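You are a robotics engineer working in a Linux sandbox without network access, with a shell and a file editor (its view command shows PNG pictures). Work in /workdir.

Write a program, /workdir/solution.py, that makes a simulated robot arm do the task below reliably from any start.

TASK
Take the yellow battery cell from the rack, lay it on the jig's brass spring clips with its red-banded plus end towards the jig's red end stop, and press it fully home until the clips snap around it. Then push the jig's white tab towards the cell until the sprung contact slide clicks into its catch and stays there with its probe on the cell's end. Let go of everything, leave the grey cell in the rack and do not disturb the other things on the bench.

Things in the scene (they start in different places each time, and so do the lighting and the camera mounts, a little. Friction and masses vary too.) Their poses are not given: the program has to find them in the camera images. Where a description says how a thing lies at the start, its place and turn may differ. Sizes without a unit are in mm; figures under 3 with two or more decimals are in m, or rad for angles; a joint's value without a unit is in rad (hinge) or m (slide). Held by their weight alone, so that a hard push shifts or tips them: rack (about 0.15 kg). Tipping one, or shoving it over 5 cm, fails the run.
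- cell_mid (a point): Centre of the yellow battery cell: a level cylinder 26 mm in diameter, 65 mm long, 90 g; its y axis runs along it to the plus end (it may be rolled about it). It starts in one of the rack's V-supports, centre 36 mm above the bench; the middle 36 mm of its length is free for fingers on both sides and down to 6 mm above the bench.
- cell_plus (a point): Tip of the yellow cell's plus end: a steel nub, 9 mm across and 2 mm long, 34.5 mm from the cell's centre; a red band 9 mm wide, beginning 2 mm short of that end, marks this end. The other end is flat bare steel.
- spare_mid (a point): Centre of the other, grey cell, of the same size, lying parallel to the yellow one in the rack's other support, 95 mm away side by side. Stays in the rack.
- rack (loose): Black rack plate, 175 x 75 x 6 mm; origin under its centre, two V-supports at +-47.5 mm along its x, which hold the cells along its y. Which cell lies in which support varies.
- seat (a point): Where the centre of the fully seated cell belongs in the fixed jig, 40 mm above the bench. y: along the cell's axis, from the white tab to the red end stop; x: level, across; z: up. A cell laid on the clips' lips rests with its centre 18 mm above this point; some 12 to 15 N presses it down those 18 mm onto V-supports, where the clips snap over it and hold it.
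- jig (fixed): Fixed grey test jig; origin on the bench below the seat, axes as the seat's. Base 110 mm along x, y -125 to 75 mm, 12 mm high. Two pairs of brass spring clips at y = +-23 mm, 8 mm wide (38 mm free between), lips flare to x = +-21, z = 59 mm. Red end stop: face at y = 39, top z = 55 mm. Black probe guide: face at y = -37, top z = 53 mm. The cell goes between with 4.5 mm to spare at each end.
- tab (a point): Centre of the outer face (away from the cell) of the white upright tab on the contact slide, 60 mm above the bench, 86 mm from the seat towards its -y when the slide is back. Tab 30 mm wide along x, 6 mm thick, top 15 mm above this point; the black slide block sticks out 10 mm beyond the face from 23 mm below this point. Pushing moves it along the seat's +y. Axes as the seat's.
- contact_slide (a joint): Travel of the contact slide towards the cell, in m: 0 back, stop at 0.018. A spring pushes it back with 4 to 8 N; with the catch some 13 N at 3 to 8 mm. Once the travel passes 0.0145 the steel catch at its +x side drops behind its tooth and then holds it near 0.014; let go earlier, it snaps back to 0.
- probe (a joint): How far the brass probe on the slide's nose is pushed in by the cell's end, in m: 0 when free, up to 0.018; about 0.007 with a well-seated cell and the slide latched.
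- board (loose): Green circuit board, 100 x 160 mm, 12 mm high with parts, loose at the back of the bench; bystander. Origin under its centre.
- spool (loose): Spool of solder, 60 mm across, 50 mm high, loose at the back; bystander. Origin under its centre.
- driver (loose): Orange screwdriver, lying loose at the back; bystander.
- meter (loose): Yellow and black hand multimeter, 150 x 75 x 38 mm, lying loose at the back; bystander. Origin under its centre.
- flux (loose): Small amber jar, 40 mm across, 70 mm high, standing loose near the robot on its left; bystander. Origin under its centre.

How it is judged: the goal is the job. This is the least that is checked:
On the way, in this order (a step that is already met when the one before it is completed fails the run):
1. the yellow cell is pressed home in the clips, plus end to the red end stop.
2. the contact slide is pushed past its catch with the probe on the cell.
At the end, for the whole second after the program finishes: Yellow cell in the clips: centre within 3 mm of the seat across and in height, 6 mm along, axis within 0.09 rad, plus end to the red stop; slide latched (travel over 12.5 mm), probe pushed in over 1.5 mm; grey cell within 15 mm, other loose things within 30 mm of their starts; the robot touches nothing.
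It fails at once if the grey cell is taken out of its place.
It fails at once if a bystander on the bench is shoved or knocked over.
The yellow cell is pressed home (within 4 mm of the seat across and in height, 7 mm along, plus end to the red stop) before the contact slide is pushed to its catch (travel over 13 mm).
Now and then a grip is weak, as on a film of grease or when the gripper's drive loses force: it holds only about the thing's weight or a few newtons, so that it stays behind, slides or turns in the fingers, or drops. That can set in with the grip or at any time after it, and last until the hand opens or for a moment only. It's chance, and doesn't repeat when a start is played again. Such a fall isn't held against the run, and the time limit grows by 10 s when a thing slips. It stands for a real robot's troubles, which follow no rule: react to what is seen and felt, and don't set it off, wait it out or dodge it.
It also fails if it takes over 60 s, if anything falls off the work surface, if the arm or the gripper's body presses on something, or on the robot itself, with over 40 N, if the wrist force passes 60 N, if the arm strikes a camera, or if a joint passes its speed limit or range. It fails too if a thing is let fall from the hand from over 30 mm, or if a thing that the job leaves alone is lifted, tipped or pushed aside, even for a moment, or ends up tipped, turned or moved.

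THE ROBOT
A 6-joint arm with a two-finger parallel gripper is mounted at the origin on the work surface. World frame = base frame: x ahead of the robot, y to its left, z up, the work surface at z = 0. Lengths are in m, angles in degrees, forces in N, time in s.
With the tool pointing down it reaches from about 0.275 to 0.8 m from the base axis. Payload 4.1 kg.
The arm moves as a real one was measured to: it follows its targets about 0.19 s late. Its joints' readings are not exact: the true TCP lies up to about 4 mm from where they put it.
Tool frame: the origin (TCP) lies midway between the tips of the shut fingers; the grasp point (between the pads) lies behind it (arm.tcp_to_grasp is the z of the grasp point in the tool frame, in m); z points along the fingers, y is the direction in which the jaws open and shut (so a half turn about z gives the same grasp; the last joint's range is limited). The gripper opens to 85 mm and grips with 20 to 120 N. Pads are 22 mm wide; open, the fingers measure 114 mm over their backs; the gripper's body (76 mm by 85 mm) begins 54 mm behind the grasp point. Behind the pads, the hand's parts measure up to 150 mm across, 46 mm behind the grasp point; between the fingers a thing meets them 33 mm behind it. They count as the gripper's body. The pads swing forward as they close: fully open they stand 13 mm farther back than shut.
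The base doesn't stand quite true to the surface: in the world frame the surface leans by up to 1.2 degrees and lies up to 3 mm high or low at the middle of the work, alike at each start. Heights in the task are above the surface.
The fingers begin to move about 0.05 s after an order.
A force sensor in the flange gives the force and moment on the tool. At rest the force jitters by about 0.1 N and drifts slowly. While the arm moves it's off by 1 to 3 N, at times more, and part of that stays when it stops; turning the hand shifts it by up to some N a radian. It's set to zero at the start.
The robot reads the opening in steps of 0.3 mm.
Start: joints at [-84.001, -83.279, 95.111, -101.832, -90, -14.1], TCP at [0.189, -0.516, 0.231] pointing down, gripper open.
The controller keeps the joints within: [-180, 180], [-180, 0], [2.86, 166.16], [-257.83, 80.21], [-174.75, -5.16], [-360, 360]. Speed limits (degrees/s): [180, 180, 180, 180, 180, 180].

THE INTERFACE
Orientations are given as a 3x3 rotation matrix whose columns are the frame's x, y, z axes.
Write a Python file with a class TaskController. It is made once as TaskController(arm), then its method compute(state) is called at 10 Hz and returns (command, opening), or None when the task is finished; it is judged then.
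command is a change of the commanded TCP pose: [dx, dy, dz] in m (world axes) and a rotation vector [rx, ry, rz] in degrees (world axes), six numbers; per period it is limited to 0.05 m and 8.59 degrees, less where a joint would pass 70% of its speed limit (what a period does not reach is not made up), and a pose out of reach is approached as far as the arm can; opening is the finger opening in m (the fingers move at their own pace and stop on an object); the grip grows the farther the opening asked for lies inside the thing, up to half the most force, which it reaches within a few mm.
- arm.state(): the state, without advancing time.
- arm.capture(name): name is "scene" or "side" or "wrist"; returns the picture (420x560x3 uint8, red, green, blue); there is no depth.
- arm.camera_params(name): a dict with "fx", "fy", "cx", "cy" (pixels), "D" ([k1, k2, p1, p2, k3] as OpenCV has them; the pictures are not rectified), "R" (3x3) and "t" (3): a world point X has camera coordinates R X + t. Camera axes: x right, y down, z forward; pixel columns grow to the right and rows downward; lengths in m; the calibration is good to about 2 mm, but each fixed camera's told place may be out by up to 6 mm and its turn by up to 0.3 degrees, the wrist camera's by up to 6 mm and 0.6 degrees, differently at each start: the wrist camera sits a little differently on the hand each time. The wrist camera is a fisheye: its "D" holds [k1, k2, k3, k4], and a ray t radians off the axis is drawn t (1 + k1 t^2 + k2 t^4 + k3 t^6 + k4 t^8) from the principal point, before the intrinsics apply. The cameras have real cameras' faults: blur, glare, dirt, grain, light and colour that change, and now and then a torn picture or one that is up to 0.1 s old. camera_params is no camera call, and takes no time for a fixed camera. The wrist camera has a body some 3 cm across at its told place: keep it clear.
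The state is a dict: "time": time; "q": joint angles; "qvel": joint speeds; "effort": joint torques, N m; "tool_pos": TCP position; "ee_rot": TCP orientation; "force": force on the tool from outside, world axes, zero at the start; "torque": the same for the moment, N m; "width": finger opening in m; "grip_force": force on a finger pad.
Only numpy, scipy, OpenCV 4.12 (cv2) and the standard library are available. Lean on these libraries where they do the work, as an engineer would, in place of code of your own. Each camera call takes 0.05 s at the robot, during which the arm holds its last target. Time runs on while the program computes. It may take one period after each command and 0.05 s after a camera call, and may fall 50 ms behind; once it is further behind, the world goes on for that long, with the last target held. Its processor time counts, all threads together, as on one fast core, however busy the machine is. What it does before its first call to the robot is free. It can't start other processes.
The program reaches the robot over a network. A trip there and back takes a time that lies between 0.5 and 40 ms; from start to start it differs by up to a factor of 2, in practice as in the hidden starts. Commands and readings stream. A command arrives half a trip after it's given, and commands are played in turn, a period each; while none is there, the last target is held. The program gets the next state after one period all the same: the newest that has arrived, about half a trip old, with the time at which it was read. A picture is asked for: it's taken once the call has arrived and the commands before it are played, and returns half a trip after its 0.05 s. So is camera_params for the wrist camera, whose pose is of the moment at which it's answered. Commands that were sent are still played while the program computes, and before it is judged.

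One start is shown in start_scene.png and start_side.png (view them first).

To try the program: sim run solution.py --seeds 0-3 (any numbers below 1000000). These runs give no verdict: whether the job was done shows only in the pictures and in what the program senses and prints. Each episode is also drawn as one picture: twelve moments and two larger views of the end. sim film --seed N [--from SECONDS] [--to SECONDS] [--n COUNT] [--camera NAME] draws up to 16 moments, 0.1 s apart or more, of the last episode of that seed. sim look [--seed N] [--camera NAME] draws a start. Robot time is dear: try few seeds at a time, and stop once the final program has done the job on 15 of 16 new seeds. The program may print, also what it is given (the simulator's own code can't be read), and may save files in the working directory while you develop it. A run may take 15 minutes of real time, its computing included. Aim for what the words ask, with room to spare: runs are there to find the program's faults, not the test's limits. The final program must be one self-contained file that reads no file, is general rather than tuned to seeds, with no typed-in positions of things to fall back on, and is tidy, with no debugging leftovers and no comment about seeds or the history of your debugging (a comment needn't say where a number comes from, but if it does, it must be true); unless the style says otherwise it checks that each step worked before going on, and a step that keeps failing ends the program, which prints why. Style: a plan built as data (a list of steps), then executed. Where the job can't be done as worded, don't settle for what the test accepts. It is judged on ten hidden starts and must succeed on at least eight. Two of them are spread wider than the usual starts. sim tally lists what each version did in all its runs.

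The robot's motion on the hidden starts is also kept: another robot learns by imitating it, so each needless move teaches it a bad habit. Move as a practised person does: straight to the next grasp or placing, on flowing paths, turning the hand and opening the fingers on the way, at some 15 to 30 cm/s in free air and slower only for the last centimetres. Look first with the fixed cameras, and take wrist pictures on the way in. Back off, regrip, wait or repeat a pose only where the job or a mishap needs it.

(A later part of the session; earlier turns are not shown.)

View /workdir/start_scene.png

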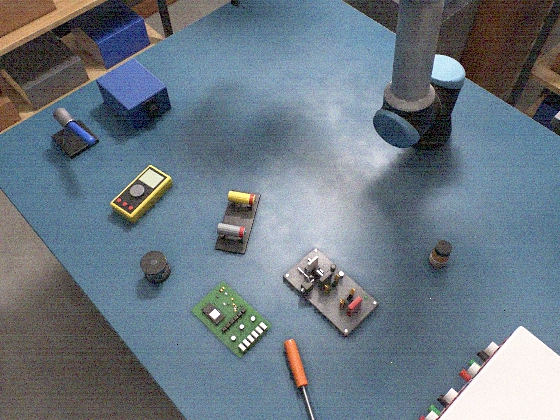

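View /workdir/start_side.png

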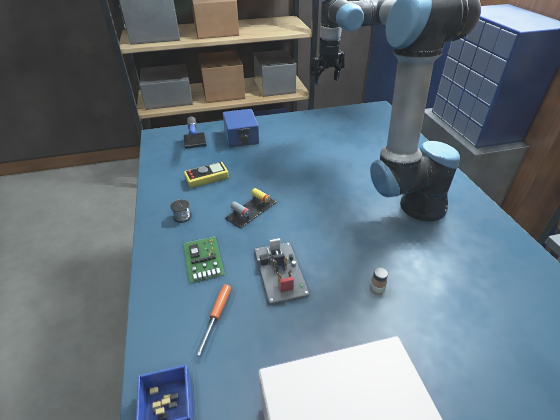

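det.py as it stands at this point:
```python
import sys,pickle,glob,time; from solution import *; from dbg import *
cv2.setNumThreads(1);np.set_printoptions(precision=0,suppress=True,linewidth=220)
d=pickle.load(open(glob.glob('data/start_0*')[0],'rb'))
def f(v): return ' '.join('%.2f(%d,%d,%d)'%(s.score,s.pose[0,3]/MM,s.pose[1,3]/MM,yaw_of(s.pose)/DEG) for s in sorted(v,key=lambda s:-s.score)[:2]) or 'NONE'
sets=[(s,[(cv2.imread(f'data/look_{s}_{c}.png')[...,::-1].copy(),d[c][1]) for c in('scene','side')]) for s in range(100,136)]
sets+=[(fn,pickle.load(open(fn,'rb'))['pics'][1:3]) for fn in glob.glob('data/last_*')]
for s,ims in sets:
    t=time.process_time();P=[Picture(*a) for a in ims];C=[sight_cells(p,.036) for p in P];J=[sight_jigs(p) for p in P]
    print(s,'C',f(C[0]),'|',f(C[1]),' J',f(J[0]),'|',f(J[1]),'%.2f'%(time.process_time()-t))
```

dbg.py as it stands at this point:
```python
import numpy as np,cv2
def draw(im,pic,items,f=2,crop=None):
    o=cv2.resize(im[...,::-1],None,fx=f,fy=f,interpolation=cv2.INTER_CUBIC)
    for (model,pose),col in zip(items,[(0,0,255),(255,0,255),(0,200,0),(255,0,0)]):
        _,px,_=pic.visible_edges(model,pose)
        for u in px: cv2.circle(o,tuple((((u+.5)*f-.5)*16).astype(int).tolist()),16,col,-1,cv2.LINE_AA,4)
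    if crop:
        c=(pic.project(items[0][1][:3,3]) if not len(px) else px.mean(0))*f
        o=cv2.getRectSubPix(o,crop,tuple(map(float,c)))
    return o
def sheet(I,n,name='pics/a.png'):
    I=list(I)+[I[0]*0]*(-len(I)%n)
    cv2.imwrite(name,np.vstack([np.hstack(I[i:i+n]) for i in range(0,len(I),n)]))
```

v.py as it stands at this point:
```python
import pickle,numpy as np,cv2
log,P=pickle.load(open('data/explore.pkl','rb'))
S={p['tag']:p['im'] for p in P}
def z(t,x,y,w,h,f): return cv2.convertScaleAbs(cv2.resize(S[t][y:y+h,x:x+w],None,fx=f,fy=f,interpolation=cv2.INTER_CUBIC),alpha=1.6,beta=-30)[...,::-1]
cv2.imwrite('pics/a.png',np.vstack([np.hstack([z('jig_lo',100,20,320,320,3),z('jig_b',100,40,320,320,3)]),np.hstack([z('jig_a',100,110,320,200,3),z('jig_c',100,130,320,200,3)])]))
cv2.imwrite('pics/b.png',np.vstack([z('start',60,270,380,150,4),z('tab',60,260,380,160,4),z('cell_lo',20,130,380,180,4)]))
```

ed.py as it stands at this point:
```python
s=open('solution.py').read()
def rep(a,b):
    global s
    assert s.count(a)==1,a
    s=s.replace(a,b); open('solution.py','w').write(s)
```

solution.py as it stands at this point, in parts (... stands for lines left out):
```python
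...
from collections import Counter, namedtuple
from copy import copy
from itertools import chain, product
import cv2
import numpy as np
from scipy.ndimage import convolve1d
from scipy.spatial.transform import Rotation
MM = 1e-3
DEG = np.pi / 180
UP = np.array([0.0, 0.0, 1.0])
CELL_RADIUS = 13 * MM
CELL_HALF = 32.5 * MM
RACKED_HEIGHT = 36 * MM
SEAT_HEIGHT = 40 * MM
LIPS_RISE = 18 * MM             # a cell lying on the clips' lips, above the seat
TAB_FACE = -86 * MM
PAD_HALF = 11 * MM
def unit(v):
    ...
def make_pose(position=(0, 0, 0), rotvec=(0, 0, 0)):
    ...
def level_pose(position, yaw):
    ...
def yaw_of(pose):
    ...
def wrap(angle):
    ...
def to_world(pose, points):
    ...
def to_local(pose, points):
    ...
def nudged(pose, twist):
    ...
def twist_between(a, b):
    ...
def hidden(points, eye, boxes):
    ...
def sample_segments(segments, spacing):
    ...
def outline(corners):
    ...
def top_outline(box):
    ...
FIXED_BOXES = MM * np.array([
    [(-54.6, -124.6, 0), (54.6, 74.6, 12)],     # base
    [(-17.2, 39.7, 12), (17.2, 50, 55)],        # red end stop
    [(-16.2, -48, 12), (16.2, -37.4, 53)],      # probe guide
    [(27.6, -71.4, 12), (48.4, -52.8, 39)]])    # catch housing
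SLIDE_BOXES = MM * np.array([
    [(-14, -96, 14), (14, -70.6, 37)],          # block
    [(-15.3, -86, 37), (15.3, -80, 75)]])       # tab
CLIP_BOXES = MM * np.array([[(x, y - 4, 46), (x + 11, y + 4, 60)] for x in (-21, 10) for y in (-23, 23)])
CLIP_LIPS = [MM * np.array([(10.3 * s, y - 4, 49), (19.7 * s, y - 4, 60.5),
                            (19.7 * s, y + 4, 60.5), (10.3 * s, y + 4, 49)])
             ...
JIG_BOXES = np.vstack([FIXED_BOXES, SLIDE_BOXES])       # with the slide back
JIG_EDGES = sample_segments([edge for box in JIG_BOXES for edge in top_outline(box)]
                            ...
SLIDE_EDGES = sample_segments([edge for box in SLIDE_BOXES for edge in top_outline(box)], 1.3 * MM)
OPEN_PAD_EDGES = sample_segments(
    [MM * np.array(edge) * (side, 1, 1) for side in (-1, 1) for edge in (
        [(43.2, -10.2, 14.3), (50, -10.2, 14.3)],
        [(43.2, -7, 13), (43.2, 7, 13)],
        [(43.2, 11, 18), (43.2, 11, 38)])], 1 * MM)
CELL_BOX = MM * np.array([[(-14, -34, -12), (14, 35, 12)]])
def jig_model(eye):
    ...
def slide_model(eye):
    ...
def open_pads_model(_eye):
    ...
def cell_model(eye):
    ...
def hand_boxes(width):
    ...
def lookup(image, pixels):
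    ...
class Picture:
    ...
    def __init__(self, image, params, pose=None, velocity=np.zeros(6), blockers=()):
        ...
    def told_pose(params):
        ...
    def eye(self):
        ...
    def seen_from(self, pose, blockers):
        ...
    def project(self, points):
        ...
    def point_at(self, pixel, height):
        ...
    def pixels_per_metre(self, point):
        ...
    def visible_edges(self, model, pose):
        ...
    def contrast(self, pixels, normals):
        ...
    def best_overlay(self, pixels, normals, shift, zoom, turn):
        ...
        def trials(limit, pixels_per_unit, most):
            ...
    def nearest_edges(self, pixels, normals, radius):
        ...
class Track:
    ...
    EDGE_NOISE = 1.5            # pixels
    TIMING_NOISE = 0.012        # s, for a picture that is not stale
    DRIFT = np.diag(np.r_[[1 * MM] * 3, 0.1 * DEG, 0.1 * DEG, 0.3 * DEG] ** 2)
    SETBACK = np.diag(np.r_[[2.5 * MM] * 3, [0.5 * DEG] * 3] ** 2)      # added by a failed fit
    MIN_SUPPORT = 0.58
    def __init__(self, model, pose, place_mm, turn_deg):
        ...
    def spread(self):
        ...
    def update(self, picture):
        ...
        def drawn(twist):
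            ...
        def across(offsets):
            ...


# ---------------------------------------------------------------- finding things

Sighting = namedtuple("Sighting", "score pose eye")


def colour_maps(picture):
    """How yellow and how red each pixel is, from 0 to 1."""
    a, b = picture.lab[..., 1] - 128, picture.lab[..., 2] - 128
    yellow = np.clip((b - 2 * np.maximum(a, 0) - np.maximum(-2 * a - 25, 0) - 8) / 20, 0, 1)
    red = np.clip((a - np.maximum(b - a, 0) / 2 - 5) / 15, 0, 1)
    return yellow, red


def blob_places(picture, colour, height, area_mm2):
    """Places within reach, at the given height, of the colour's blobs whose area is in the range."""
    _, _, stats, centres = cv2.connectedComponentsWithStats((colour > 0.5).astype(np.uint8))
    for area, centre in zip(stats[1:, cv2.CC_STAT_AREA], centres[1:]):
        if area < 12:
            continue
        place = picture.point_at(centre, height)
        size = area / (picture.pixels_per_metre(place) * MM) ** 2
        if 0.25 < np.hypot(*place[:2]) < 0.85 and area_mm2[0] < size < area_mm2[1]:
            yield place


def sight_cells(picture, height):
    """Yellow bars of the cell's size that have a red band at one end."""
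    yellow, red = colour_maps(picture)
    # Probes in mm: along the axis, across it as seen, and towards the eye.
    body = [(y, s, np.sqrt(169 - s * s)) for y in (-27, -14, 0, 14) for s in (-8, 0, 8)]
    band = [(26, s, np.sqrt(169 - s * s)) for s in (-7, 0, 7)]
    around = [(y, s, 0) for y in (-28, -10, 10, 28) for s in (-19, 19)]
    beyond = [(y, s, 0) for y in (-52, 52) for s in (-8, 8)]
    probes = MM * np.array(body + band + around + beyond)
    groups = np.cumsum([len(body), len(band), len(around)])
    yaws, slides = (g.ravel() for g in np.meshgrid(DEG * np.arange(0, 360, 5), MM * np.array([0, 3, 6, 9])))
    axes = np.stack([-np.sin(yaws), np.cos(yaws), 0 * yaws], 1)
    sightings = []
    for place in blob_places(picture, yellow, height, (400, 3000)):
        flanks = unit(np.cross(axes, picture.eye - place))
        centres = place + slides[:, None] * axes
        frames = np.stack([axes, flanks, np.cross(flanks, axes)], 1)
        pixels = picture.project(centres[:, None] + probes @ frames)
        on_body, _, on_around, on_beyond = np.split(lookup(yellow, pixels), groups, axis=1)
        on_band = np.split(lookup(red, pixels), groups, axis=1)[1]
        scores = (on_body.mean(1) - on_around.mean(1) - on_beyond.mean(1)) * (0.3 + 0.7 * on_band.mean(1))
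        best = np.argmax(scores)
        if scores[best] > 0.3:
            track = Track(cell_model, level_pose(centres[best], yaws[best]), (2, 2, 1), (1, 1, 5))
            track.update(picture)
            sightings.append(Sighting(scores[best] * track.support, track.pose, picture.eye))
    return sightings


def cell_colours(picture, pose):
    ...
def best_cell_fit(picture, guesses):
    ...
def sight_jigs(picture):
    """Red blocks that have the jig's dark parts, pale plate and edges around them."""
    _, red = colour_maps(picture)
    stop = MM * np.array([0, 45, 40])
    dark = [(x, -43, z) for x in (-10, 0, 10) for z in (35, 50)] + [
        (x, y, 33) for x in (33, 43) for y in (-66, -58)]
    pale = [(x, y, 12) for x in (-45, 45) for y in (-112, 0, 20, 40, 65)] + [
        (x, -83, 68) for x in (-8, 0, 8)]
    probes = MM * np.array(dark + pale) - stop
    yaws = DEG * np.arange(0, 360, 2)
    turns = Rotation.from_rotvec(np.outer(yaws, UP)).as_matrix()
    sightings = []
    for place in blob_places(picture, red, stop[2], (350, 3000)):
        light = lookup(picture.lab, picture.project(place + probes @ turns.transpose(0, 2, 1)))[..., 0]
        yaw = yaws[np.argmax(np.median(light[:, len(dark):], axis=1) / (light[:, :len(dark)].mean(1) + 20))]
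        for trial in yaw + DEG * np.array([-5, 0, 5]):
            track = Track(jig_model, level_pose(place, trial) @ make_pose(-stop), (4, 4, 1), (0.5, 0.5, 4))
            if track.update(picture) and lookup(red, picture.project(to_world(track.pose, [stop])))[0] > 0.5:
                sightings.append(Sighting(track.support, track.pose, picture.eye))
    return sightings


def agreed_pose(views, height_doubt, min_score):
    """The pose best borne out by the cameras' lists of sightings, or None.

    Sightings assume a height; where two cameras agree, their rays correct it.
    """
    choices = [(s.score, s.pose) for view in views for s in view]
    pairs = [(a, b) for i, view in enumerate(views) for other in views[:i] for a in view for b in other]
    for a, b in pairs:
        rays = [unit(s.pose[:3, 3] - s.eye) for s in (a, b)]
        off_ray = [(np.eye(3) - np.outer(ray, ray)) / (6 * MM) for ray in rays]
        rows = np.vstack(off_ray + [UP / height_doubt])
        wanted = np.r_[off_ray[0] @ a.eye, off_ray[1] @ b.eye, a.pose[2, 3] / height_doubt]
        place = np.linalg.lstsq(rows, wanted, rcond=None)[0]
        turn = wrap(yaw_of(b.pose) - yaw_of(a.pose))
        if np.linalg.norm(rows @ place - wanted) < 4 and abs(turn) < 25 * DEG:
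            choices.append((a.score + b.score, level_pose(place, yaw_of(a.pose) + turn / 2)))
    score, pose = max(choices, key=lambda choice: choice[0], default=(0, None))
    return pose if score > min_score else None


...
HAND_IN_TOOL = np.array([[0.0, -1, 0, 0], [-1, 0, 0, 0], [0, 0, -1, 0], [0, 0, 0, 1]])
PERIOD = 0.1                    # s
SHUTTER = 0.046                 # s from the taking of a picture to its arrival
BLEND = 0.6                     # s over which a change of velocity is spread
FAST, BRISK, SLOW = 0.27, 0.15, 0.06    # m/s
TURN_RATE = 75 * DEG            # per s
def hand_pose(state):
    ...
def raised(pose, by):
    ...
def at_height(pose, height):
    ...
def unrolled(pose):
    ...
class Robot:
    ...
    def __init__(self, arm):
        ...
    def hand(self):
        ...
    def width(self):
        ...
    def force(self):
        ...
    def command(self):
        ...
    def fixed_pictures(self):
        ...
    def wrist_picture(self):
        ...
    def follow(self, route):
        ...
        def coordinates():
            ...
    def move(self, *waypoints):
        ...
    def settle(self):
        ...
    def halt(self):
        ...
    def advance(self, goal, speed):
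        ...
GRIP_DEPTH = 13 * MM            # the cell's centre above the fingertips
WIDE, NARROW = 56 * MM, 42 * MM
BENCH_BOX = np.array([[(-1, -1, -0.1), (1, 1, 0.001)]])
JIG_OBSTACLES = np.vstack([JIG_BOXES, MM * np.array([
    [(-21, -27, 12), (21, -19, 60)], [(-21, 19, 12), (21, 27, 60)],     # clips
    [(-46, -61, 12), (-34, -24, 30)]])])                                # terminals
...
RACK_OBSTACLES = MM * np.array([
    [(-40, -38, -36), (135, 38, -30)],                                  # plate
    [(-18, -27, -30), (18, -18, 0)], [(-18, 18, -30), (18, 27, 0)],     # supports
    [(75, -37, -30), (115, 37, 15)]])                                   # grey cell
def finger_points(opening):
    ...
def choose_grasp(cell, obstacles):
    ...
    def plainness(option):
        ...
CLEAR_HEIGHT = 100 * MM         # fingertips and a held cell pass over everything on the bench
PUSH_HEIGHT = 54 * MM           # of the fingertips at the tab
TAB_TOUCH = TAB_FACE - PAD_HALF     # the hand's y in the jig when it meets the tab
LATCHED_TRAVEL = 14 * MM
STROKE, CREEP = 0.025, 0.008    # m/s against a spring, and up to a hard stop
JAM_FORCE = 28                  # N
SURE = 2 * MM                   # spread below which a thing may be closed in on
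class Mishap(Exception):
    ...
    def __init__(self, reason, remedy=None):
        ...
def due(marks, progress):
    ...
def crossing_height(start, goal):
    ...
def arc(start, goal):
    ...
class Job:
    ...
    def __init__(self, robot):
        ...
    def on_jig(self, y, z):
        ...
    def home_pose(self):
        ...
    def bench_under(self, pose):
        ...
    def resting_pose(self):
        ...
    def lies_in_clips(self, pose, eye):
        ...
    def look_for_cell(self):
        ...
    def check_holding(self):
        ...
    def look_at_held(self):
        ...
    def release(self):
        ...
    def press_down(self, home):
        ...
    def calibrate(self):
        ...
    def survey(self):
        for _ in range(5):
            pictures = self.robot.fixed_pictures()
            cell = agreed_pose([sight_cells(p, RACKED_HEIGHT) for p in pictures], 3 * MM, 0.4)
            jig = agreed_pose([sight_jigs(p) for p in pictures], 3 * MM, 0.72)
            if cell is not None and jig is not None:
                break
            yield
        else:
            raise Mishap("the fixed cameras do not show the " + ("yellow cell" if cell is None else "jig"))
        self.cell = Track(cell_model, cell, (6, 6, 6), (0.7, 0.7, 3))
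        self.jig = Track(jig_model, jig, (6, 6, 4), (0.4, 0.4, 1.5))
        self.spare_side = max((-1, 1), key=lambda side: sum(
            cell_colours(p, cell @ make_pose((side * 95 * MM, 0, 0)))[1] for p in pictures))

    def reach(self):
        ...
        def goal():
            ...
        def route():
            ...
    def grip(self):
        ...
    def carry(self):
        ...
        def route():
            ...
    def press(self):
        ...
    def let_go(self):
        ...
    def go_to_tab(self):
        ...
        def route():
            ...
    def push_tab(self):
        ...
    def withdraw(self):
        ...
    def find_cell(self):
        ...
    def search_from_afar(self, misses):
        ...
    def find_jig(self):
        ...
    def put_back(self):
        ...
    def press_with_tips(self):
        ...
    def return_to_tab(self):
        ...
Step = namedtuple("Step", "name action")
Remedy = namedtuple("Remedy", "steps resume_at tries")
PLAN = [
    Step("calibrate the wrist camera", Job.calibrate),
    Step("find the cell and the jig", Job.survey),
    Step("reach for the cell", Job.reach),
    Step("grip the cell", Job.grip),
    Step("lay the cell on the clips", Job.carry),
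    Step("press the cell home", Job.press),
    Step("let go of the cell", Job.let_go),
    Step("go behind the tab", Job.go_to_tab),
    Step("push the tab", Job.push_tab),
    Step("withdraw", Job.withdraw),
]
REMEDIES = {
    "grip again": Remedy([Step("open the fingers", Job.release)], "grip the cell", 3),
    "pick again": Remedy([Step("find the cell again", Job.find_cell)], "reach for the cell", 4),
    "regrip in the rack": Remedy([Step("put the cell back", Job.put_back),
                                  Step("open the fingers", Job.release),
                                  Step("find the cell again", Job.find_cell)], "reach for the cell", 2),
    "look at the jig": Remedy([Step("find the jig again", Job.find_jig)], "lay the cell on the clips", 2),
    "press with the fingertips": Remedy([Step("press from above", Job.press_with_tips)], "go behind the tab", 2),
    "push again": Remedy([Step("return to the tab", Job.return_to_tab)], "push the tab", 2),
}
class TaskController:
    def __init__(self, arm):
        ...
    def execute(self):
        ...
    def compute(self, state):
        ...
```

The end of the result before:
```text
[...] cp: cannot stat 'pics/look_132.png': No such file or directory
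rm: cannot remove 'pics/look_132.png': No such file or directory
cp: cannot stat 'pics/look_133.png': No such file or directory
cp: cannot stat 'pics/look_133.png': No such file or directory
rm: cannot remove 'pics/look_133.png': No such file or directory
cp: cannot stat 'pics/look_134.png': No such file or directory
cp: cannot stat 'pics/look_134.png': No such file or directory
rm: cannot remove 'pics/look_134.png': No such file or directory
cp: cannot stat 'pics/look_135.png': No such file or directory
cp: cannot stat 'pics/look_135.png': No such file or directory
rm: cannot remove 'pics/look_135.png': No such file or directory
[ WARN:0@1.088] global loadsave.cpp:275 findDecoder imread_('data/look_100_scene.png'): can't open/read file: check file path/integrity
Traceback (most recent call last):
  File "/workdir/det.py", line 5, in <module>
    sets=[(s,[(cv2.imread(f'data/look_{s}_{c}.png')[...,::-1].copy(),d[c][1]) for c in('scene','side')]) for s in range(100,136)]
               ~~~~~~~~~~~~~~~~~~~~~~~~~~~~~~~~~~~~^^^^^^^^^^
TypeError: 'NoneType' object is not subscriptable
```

```bash
cd /workdir; ls pics | head -50; sim look --seed 100 --camera side; grep -n "43.2\|-10, 76" solution.py
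```

```text
a.png
b.png
film_10_3.png
film_11_5.png
film_12_6.png
film_2_0.png
film_3_0.png
film_4_1.png
film_5_4.png
film_6_12.png
film_7_2.png
film_8_3.png
film_9_5.png
look_1.png
look_10.png
look_11.png
look_12.png
look_13.png
look_14.png
look_15.png
look_16.png
look_17.png
look_18.png
look_19.png
look_2.png
look_20.png
look_21.png
look_22.png
look_23.png
look_24.png
look_25.png
look_26.png
look_27.png
look_28.png
look_29.png
look_3.png
look_30.png
look_31.png
look_32.png
look_33.png
look_34.png
look_35.png
look_36.png
look_37.png
look_38.png
look_39.png
look_4.png
look_40.png
look_41.png
look_42.png
picture: /workdir/pics/look_86.png
126:        [(43.2, -10.2, 14.3), (50, -10.2, 14.3)],
127:        [(43.2, -7, 13), (43.2, 7, 13)],
128:        [(43.2, 11, 18), (43.2, 11, 38)])], 1 * MM)
177:                          [(-42, -10, 76), (42, 38, 110)]])
```

```bash
cd /workdir; for i in $(seq 0 35); do mv pics/look_$((14+2*i)).png data/look_$((100+i))_scene.png; mv pics/look_$((15+2*i)).png data/look_$((100+i))_side.png; done; python det.py
```

```text
100 C 0.95(530,-108,5) | NONE  J 0.86(564,199,-13) 0.83(564,198,-13) | 0.69(566,207,-17) 0.68(566,206,-16) 0.56
101 C 0.81(570,-121,13) | 0.23(556,-119,18)  J 0.79(631,140,4) 0.59(635,140,8) | 0.76(615,140,4) 0.76(615,140,4) 0.33
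102 C 0.82(499,-248,12) | NONE  J 0.84(515,106,-5) 0.81(515,106,-5) | 0.78(550,95,-3) 0.77(550,95,-3) 0.44
103 C 0.86(471,-342,4) | NONE  J 0.85(456,211,15) 0.84(455,211,15) | 0.81(462,208,17) 0.81(462,208,17) 0.25
104 C 0.74(449,-174,16) | NONE  J 0.83(440,90,-14) 0.80(440,90,-14) | 0.69(460,56,-11) 0.67(460,56,-11) 0.16
105 C 0.95(609,-174,-2) | 0.50(637,-200,0)  J 0.82(577,199,0) 0.81(577,199,0) | 0.81(587,172,2) 0.80(587,172,2) 0.25
106 C 0.78(649,-192,-22) | 0.32(654,-194,-25)  J 0.83(561,154,-2) 0.83(561,154,-2) | 0.77(570,149,-2) 0.76(570,149,-2) 0.19
107 C 0.90(500,-141,29) | 0.45(542,-147,31)  J 0.81(442,88,10) 0.79(442,88,10) | 0.81(481,79,11) 0.80(481,79,11) 0.29
108 C 0.82(407,-276,28) | 0.62(417,-325,32)  J 0.83(667,173,-6) 0.83(667,173,-6) | 0.81(669,142,-5) 0.80(669,142,-5) 0.34
109 C 0.47(523,-222,-21) | NONE  J 0.80(632,190,-6) 0.80(632,190,-5) | 0.65(651,186,-4) 0.64(651,187,-3) 0.27
110 C 0.60(525,-172,0) | NONE  J 0.80(578,280,1) 0.79(578,280,1) | 0.77(588,258,0) 0.77(588,258,0) 0.24
111 C 0.53(402,-285,-11) | NONE  J 0.81(450,140,5) 0.80(450,140,5) | 0.71(467,139,8) 0.71(467,139,8) 0.27
112 C 0.72(485,-210,-33) | NONE  J 0.78(533,163,-21) 0.77(533,162,-21) | 0.78(550,138,-20) 0.78(550,138,-20) 0.28
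113 C 0.89(709,-26,-7) | 0.31(699,-68,-12)  J 0.74(466,201,5) 0.71(467,201,5) | 0.83(456,171,3) 0.82(456,171,4) 0.24
114 C 0.93(591,-281,4) | NONE  J 0.75(656,20,10) 0.75(656,20,10) | 0.74(682,1,9) 0.72(682,1,9) 0.10
115 C 0.77(375,-277,-17) | NONE  J 0.86(515,236,16) 0.85(515,236,16) | 0.85(503,190,14) 0.85(504,190,15) 0.14
116 C 0.89(692,-120,20) | 0.34(703,-113,20)  J 0.81(475,161,20) 0.81(475,161,20) | 0.82(495,159,20) 0.82(494,158,19) 0.15
117 C 0.76(699,-111,26) | 0.37(723,-81,28)  J 0.83(514,200,-5) 0.76(513,199,-6) | 0.79(538,203,-3) 0.78(538,203,-4) 0.13
118 C 0.89(575,-274,34) | 0.64(610,-312,42)  J 0.79(509,316,-13) 0.75(509,316,-13) | 0.78(516,274,-10) 0.77(516,274,-9) 0.20
119 C 0.89(684,-129,-7) | NONE  J 0.86(589,256,-15) 0.86(589,256,-15) | 0.68(613,215,-11) 0.68(612,215,-12) 0.16
120 C 0.59(381,-257,-21) | NONE  J 0.80(487,71,8) 0.59(490,71,11) | 0.81(513,45,7) 0.81(513,45,7) 0.18
121 C 0.94(657,-214,9) | NONE  J 0.81(502,108,1) 0.80(502,108,2) | 0.65(491,88,5) 0.64(491,88,5) 0.29
122 C 0.73(582,-247,-30) | 0.35(595,-236,-30)  J 0.78(596,115,-12) 0.77(596,115,-12) | 0.70(603,119,-11) 0.69(603,119,-10) 0.18
123 C 0.93(544,-219,5) | NONE  J 0.81(636,71,-8) 0.80(636,71,-8) | 0.73(635,45,-10) 0.72(635,45,-9) 0.18
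124 C 0.80(593,-67,37) | 0.50(590,-97,37)  J 0.82(455,284,12) 0.80(455,284,12) | 0.72(464,249,13) 0.71(465,249,14) 0.23
125 C 0.93(547,-163,26) | 0.48(552,-216,29)  J 0.82(505,314,-11) 0.81(505,314,-11) | 0.78(513,264,-11) 0.78(514,264,-11) 0.30
126 C 0.88(511,-210,12) | 0.38(549,-232,18)  J 0.78(478,182,18) 0.77(478,181,17) | 0.84(506,150,19) 0.82(506,150,19) 0.37
127 C 0.79(675,-215,21) | 0.33(651,-234,20)  J 0.83(473,256,19) 0.83(473,256,19) | 0.86(470,242,17) 0.85(470,242,17) 0.27
128 C 0.60(536,-252,6) | NONE  J 0.74(533,108,-2) | 0.81(562,72,0) 0.80(561,72,0) 0.18
129 C 0.80(685,-62,25) | 0.33(684,-76,26)  J 0.79(516,77,16) 0.67(517,78,19) | 0.78(520,68,15) 0.78(520,68,14) 0.24
130 C 0.96(606,-142,20) | NONE  J 0.77(536,113,-1) 0.76(536,113,-1) | 0.65(538,110,-1) 0.63(539,110,0) 0.20
131 C 0.87(517,-172,-3) | NONE  J 0.88(578,276,-8) 0.84(578,276,-8) | 0.68(588,273,-12) 0.68(588,273,-12) 0.21
132 C 0.92(403,-230,10) | NONE  J 0.83(468,262,16) 0.82(468,262,16) | 0.69(513,271,18) 0.69(513,272,18) 0.16
133 C 0.91(554,-230,5) | 0.30(563,-295,5)  J 0.76(644,154,4) 0.73(645,154,4) | 0.68(649,96,5) 0.66(649,96,5) 0.25
134 C 0.77(571,-250,5) | NONE  J 0.91(607,272,14) 0.90(607,272,14) | NONE 0.27
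135 C 0.63(605,-341,-3) | NONE  J 0.84(438,160,25) 0.83(438,160,25) | 0.79(461,155,20) 0.79(460,155,20) 0.27
data/last_6.pkl C 0.86(641,-82,-5) | 0.21(634,-84,1)  J 0.87(629,116,-4) 0.86(628,116,-4) | 0.79(624,120,-4) 0.78(624,120,-5) 0.27
data/last_3.pkl C 0.73(589,-263,-5) | NONE  J 0.76(536,66,3) 0.74(536,66,3) | 0.72(534,68,3) 0.72(534,68,3) 0.23
data/last_2.pkl C 0.78(538,-175,-17) | NONE  J 0.79(522,236,-16) 0.78(521,236,-16) | 0.75(531,238,-16) 0.75(531,238,-15) 0.22
data/last_0.pkl C 0.88(515,-94,38) | 0.85(522,-87,38)  J 0.79(498,155,-19) 0.78(498,155,-19) | 0.79(505,159,-19) 0.79(505,159,-18) 0.25
data/last_1.pkl C 0.90(509,-97,-14) | NONE  J 0.80(536,226,18) 0.80(536,226,18) | 0.81(533,225,18) 0.81(533,225,18) 0.25
data/last_12.pkl C 0.53(489,-226,-19) | NONE  J 0.83(460,153,-12) 0.82(460,153,-12) | 0.81(457,153,-12) 0.79(457,153,-12) 0.21
data/last_4.pkl C 0.76(601,-217,-2) | NONE  J 0.84(564,104,-16) 0.83(564,104,-16) | 0.76(569,108,-16) 0.75(569,107,-16) 0.39
data/last_5.pkl C 0.65(387,-251,-11) | NONE  J 0.76(515,126,-8) 0.76(515,126,-8) | 0.80(516,132,-8) 0.79(516,132,-8) 0.34
```

```bash
cd /workdir; cat > v.py <<'E'
import sys,pickle,glob,time; from solution import *; from dbg import *
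d=pickle.load(open(glob.glob('data/start_0*')[0],'rb'));I=[]
for s in (100,102,103,104,109,110,111,120,128,135):
    ims=[cv2.imread(f'data/look_{s}_{c}.png') for c in('scene','side')];P=[Picture(i[...,::-1].copy(),d[c][1]) for i,c in zip(ims,('scene','side'))]
    p=sight_cells(P[0],.036)[0].pose
    for im,q in zip(ims,P):
        y,r=colour_maps(q);c=tuple(q.project(p[:3,3]))
        for a in (im,np.uint8(255*np.dstack([0*y,y,r]))): I.append(cv2.resize(cv2.getRectSubPix(a,(56,56),c),None,fx=4,fy=4,interpolation=cv2.INTER_NEAREST))
sheet(I,8)
E
python v.py
```

View /workdir/pics/a.png

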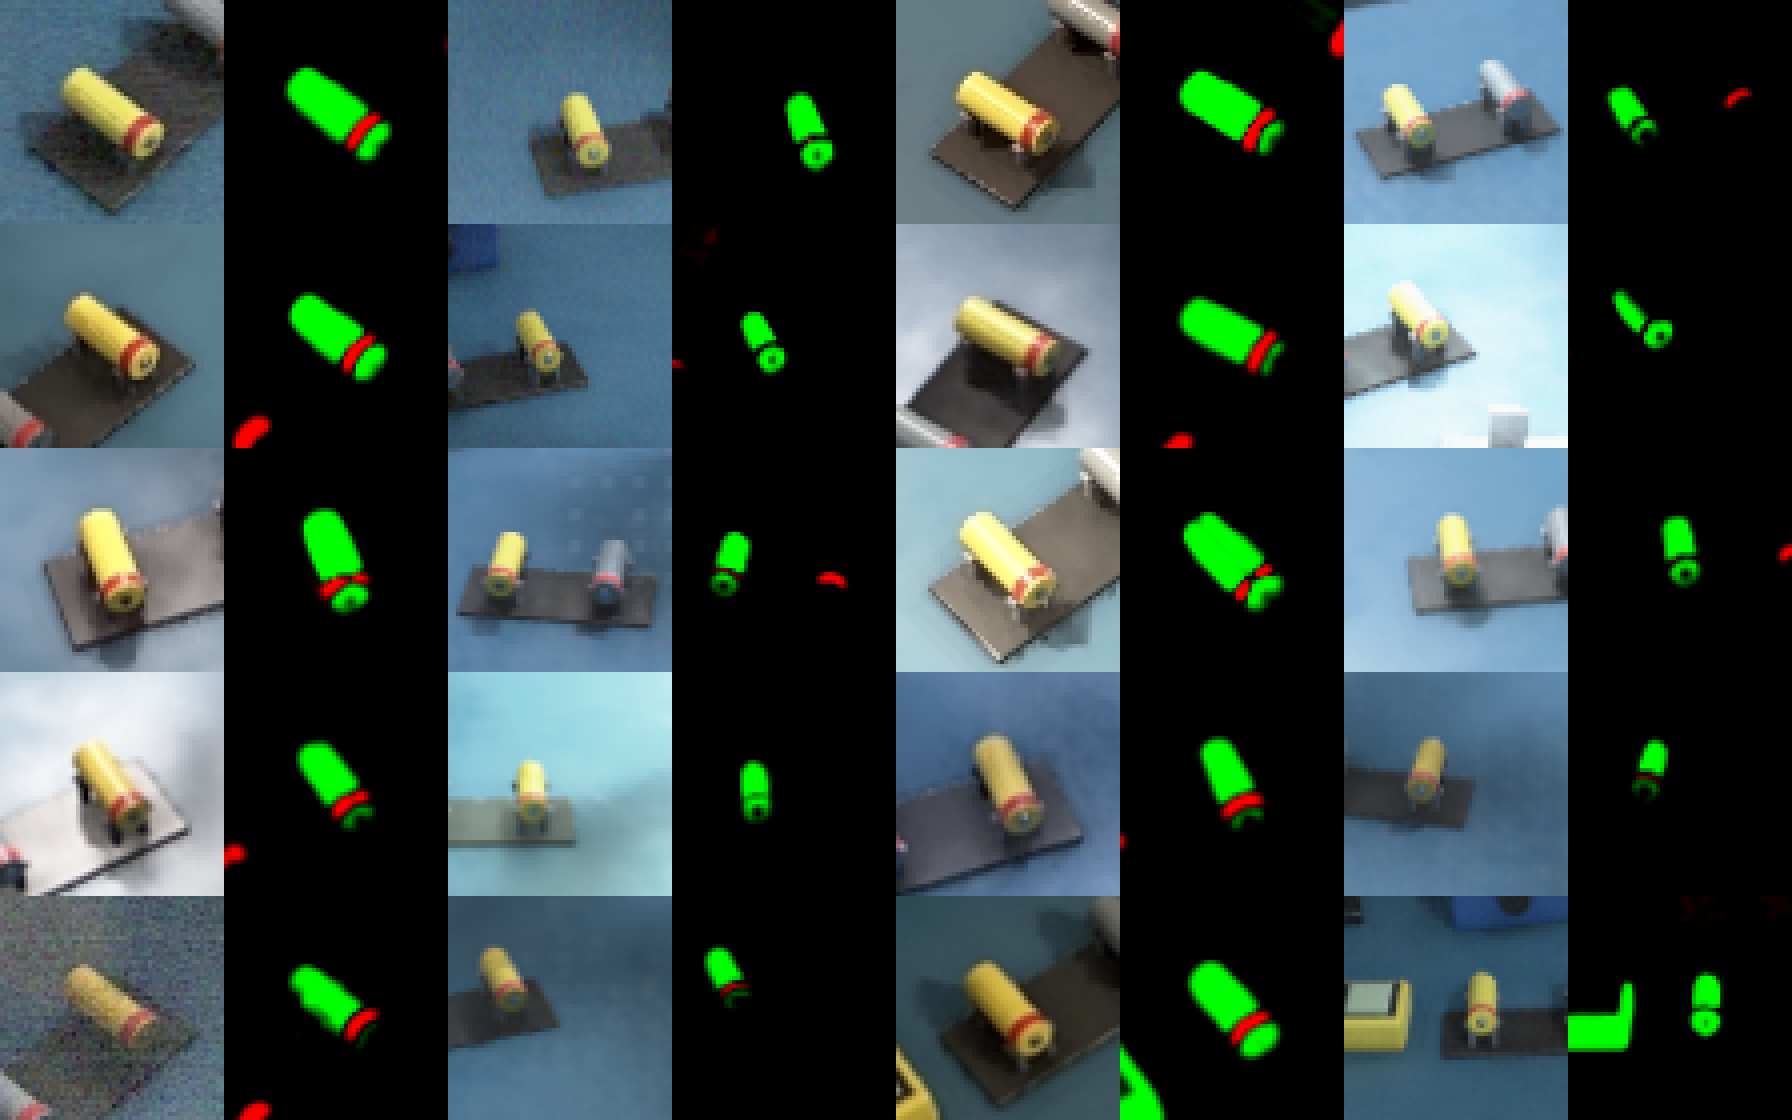

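```bash
cd /workdir; python - <<'E'
import ed; from ed import rep
a=ed.s.index("def colour_maps");b=ed.s.index("def blob_places")
rep(ed.s[a:b],'''def yellowness(picture):
    a, b = picture.lab[..., 1] - 128, picture.lab[..., 2] - 128
    return np.clip((b - 2 * np.maximum(a - 4, 0) - np.maximum(-2 * a - 25, 0) - 7) / 18, 0, 1)


def redness(picture):
    a, b = picture.lab[..., 1] - 128, picture.lab[..., 2] - 128
    return np.clip((a - np.maximum(b - a, 0) / 2 - 5) / 15, 0, 1)


''')
rep("yellow, red = colour_maps(picture)","yellow = yellowness(picture)")
rep("_, red = colour_maps(picture)","red = redness(picture)")
rep("(-27, -14, 0, 14)","(-26, -14, -2, 10)");rep("(-52, 52)","(-60, 60)");rep("(-19, 19)]\n    beyond","(-20, 20)]\n    beyond")
rep("MM * np.array([0, 3, 6, 9])","MM * np.arange(-2, 13, 2)");rep("(400, 3000)","(300, 3000)")
rep("""        on_band = np.split(lookup(red, pixels), groups, axis=1)[1]
        scores = (on_body.mean(1) - on_around.mean(1) - on_beyond.mean(1)) * (0.3 + 0.7 * on_band.mean(1))
""","""        body_red, band_red, _, _ = np.split(lookup(picture.lab, pixels)[..., 1], groups, axis=1)
        banded = np.tanh(np.maximum(band_red.mean(1) - body_red.mean(1), 0) / 12)
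        scores = (on_body.mean(1) - on_around.mean(1) - on_beyond.mean(1)) * banded
""")
rep("scores[best] * track.support","scores[best] * (1 + track.support) / 2")
rep("yaw_of(a.pose) + turn / 2)))","yaw)))")
rep("""            choices.append((a.score + b.score""","""            yaw = yaw_of(a.pose) + turn * b.score ** 2 / (a.score ** 2 + b.score ** 2)
            choices.append((a.score + b.score""")
rep("3 * MM, 0.72)","3 * MM, 0.65)")
E
python det.py | cut -d J -f1
```

```text
100 C 0.98(530,-108,5) | 0.83(514,-84,1)  
101 C 0.91(570,-121,13) | 0.68(555,-116,14)  
102 C 0.91(499,-248,12) | 0.75(540,-246,10)  
103 C 0.97(471,-341,4) | 0.84(492,-334,5)  
104 C 0.86(449,-174,16) | 0.45(474,-203,15)  
105 C 0.98(609,-174,-2) | 0.92(637,-199,0)  
106 C 0.98(649,-192,-23) | 0.86(654,-191,-23)  
107 C 0.94(500,-141,29) | 0.87(542,-145,29)  
108 C 0.91(407,-276,28) | 0.91(417,-323,32)  
109 C 0.92(524,-221,-22) | 0.69(570,-225,-18)  
110 C 0.87(525,-172,0) 0.23(758,295,-15) | 0.87(523,-183,-4)  
111 C 0.89(402,-282,-10) 0.23(319,-739,-170) | 0.75(430,-274,-11)  
112 C 0.98(486,-209,-33) | 0.75(510,-250,-32)  
113 C 0.95(709,-26,-8) | 0.78(699,-66,-10)  
114 C 0.97(591,-280,4) | 0.88(618,-297,4)  
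115 C 0.97(375,-275,-18) | 0.87(338,-346,-19)  
116 C 0.94(692,-119,20) | 0.78(703,-112,20)  
117 C 0.89(699,-111,27) | 0.86(723,-79,27)  
118 C 0.97(575,-274,36) 0.39(-347,193,-165) | 0.94(610,-310,40)  
119 C 0.95(685,-129,-7) | 0.73(724,-145,-4)  
120 C 0.89(381,-255,-21) | 0.44(400,-286,-24)  
121 C 0.97(657,-214,9) | 0.88(663,-198,12) 0.20(-617,-212,-135)  
122 C 0.96(582,-247,-30) | 0.82(596,-234,-29)  
123 C 0.96(544,-219,5) | 0.64(536,-251,4)  
124 C 0.92(594,-68,40) | 0.91(590,-95,35)  
125 C 0.97(547,-163,28) | 0.91(552,-213,28)  
126 C 0.93(512,-209,11) | 0.77(549,-229,13)  
127 C 0.90(675,-215,21) | 0.74(651,-232,19)  
128 C 0.82(536,-251,6) | 0.56(578,-308,9)  
129 C 0.90(685,-62,25) | 0.80(683,-73,23)  
130 C 0.98(607,-141,20) | 0.90(610,-120,20)  
131 C 0.96(518,-171,-5) | 0.83(501,-148,-8)  
132 C 0.97(403,-229,9) | 0.93(461,-193,10)  
133 C 0.97(555,-229,4) | 0.86(563,-295,4)  
134 C 0.92(571,-250,5) | 0.44(573,-274,6)  
135 C 0.97(605,-340,-4) | 0.85(580,-341,-8)  
data/last_6.pkl C 0.94(641,-82,-6) | 0.76(635,-80,-7)  
data/last_3.pkl C 0.97(590,-262,-5) | 0.92(586,-263,-5)  
data/last_2.pkl C 0.97(539,-174,-18) | 0.71(548,-174,-18)  
data/last_0.pkl C 0.94(515,-94,38) 0.25(676,279,-160) | 0.96(522,-86,36)  
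data/last_1.pkl C 0.97(510,-97,-14) | 0.88(506,-97,-14)  
data/last_12.pkl C 0.92(489,-225,-20) | 0.81(490,-225,-20)  
data/last_4.pkl C 0.94(601,-216,-1) | 0.83(607,-205,-2) 0.18(-774,-266,165)  
data/last_5.pkl C 0.96(387,-250,-12) | 0.82(390,-240,-12)
```

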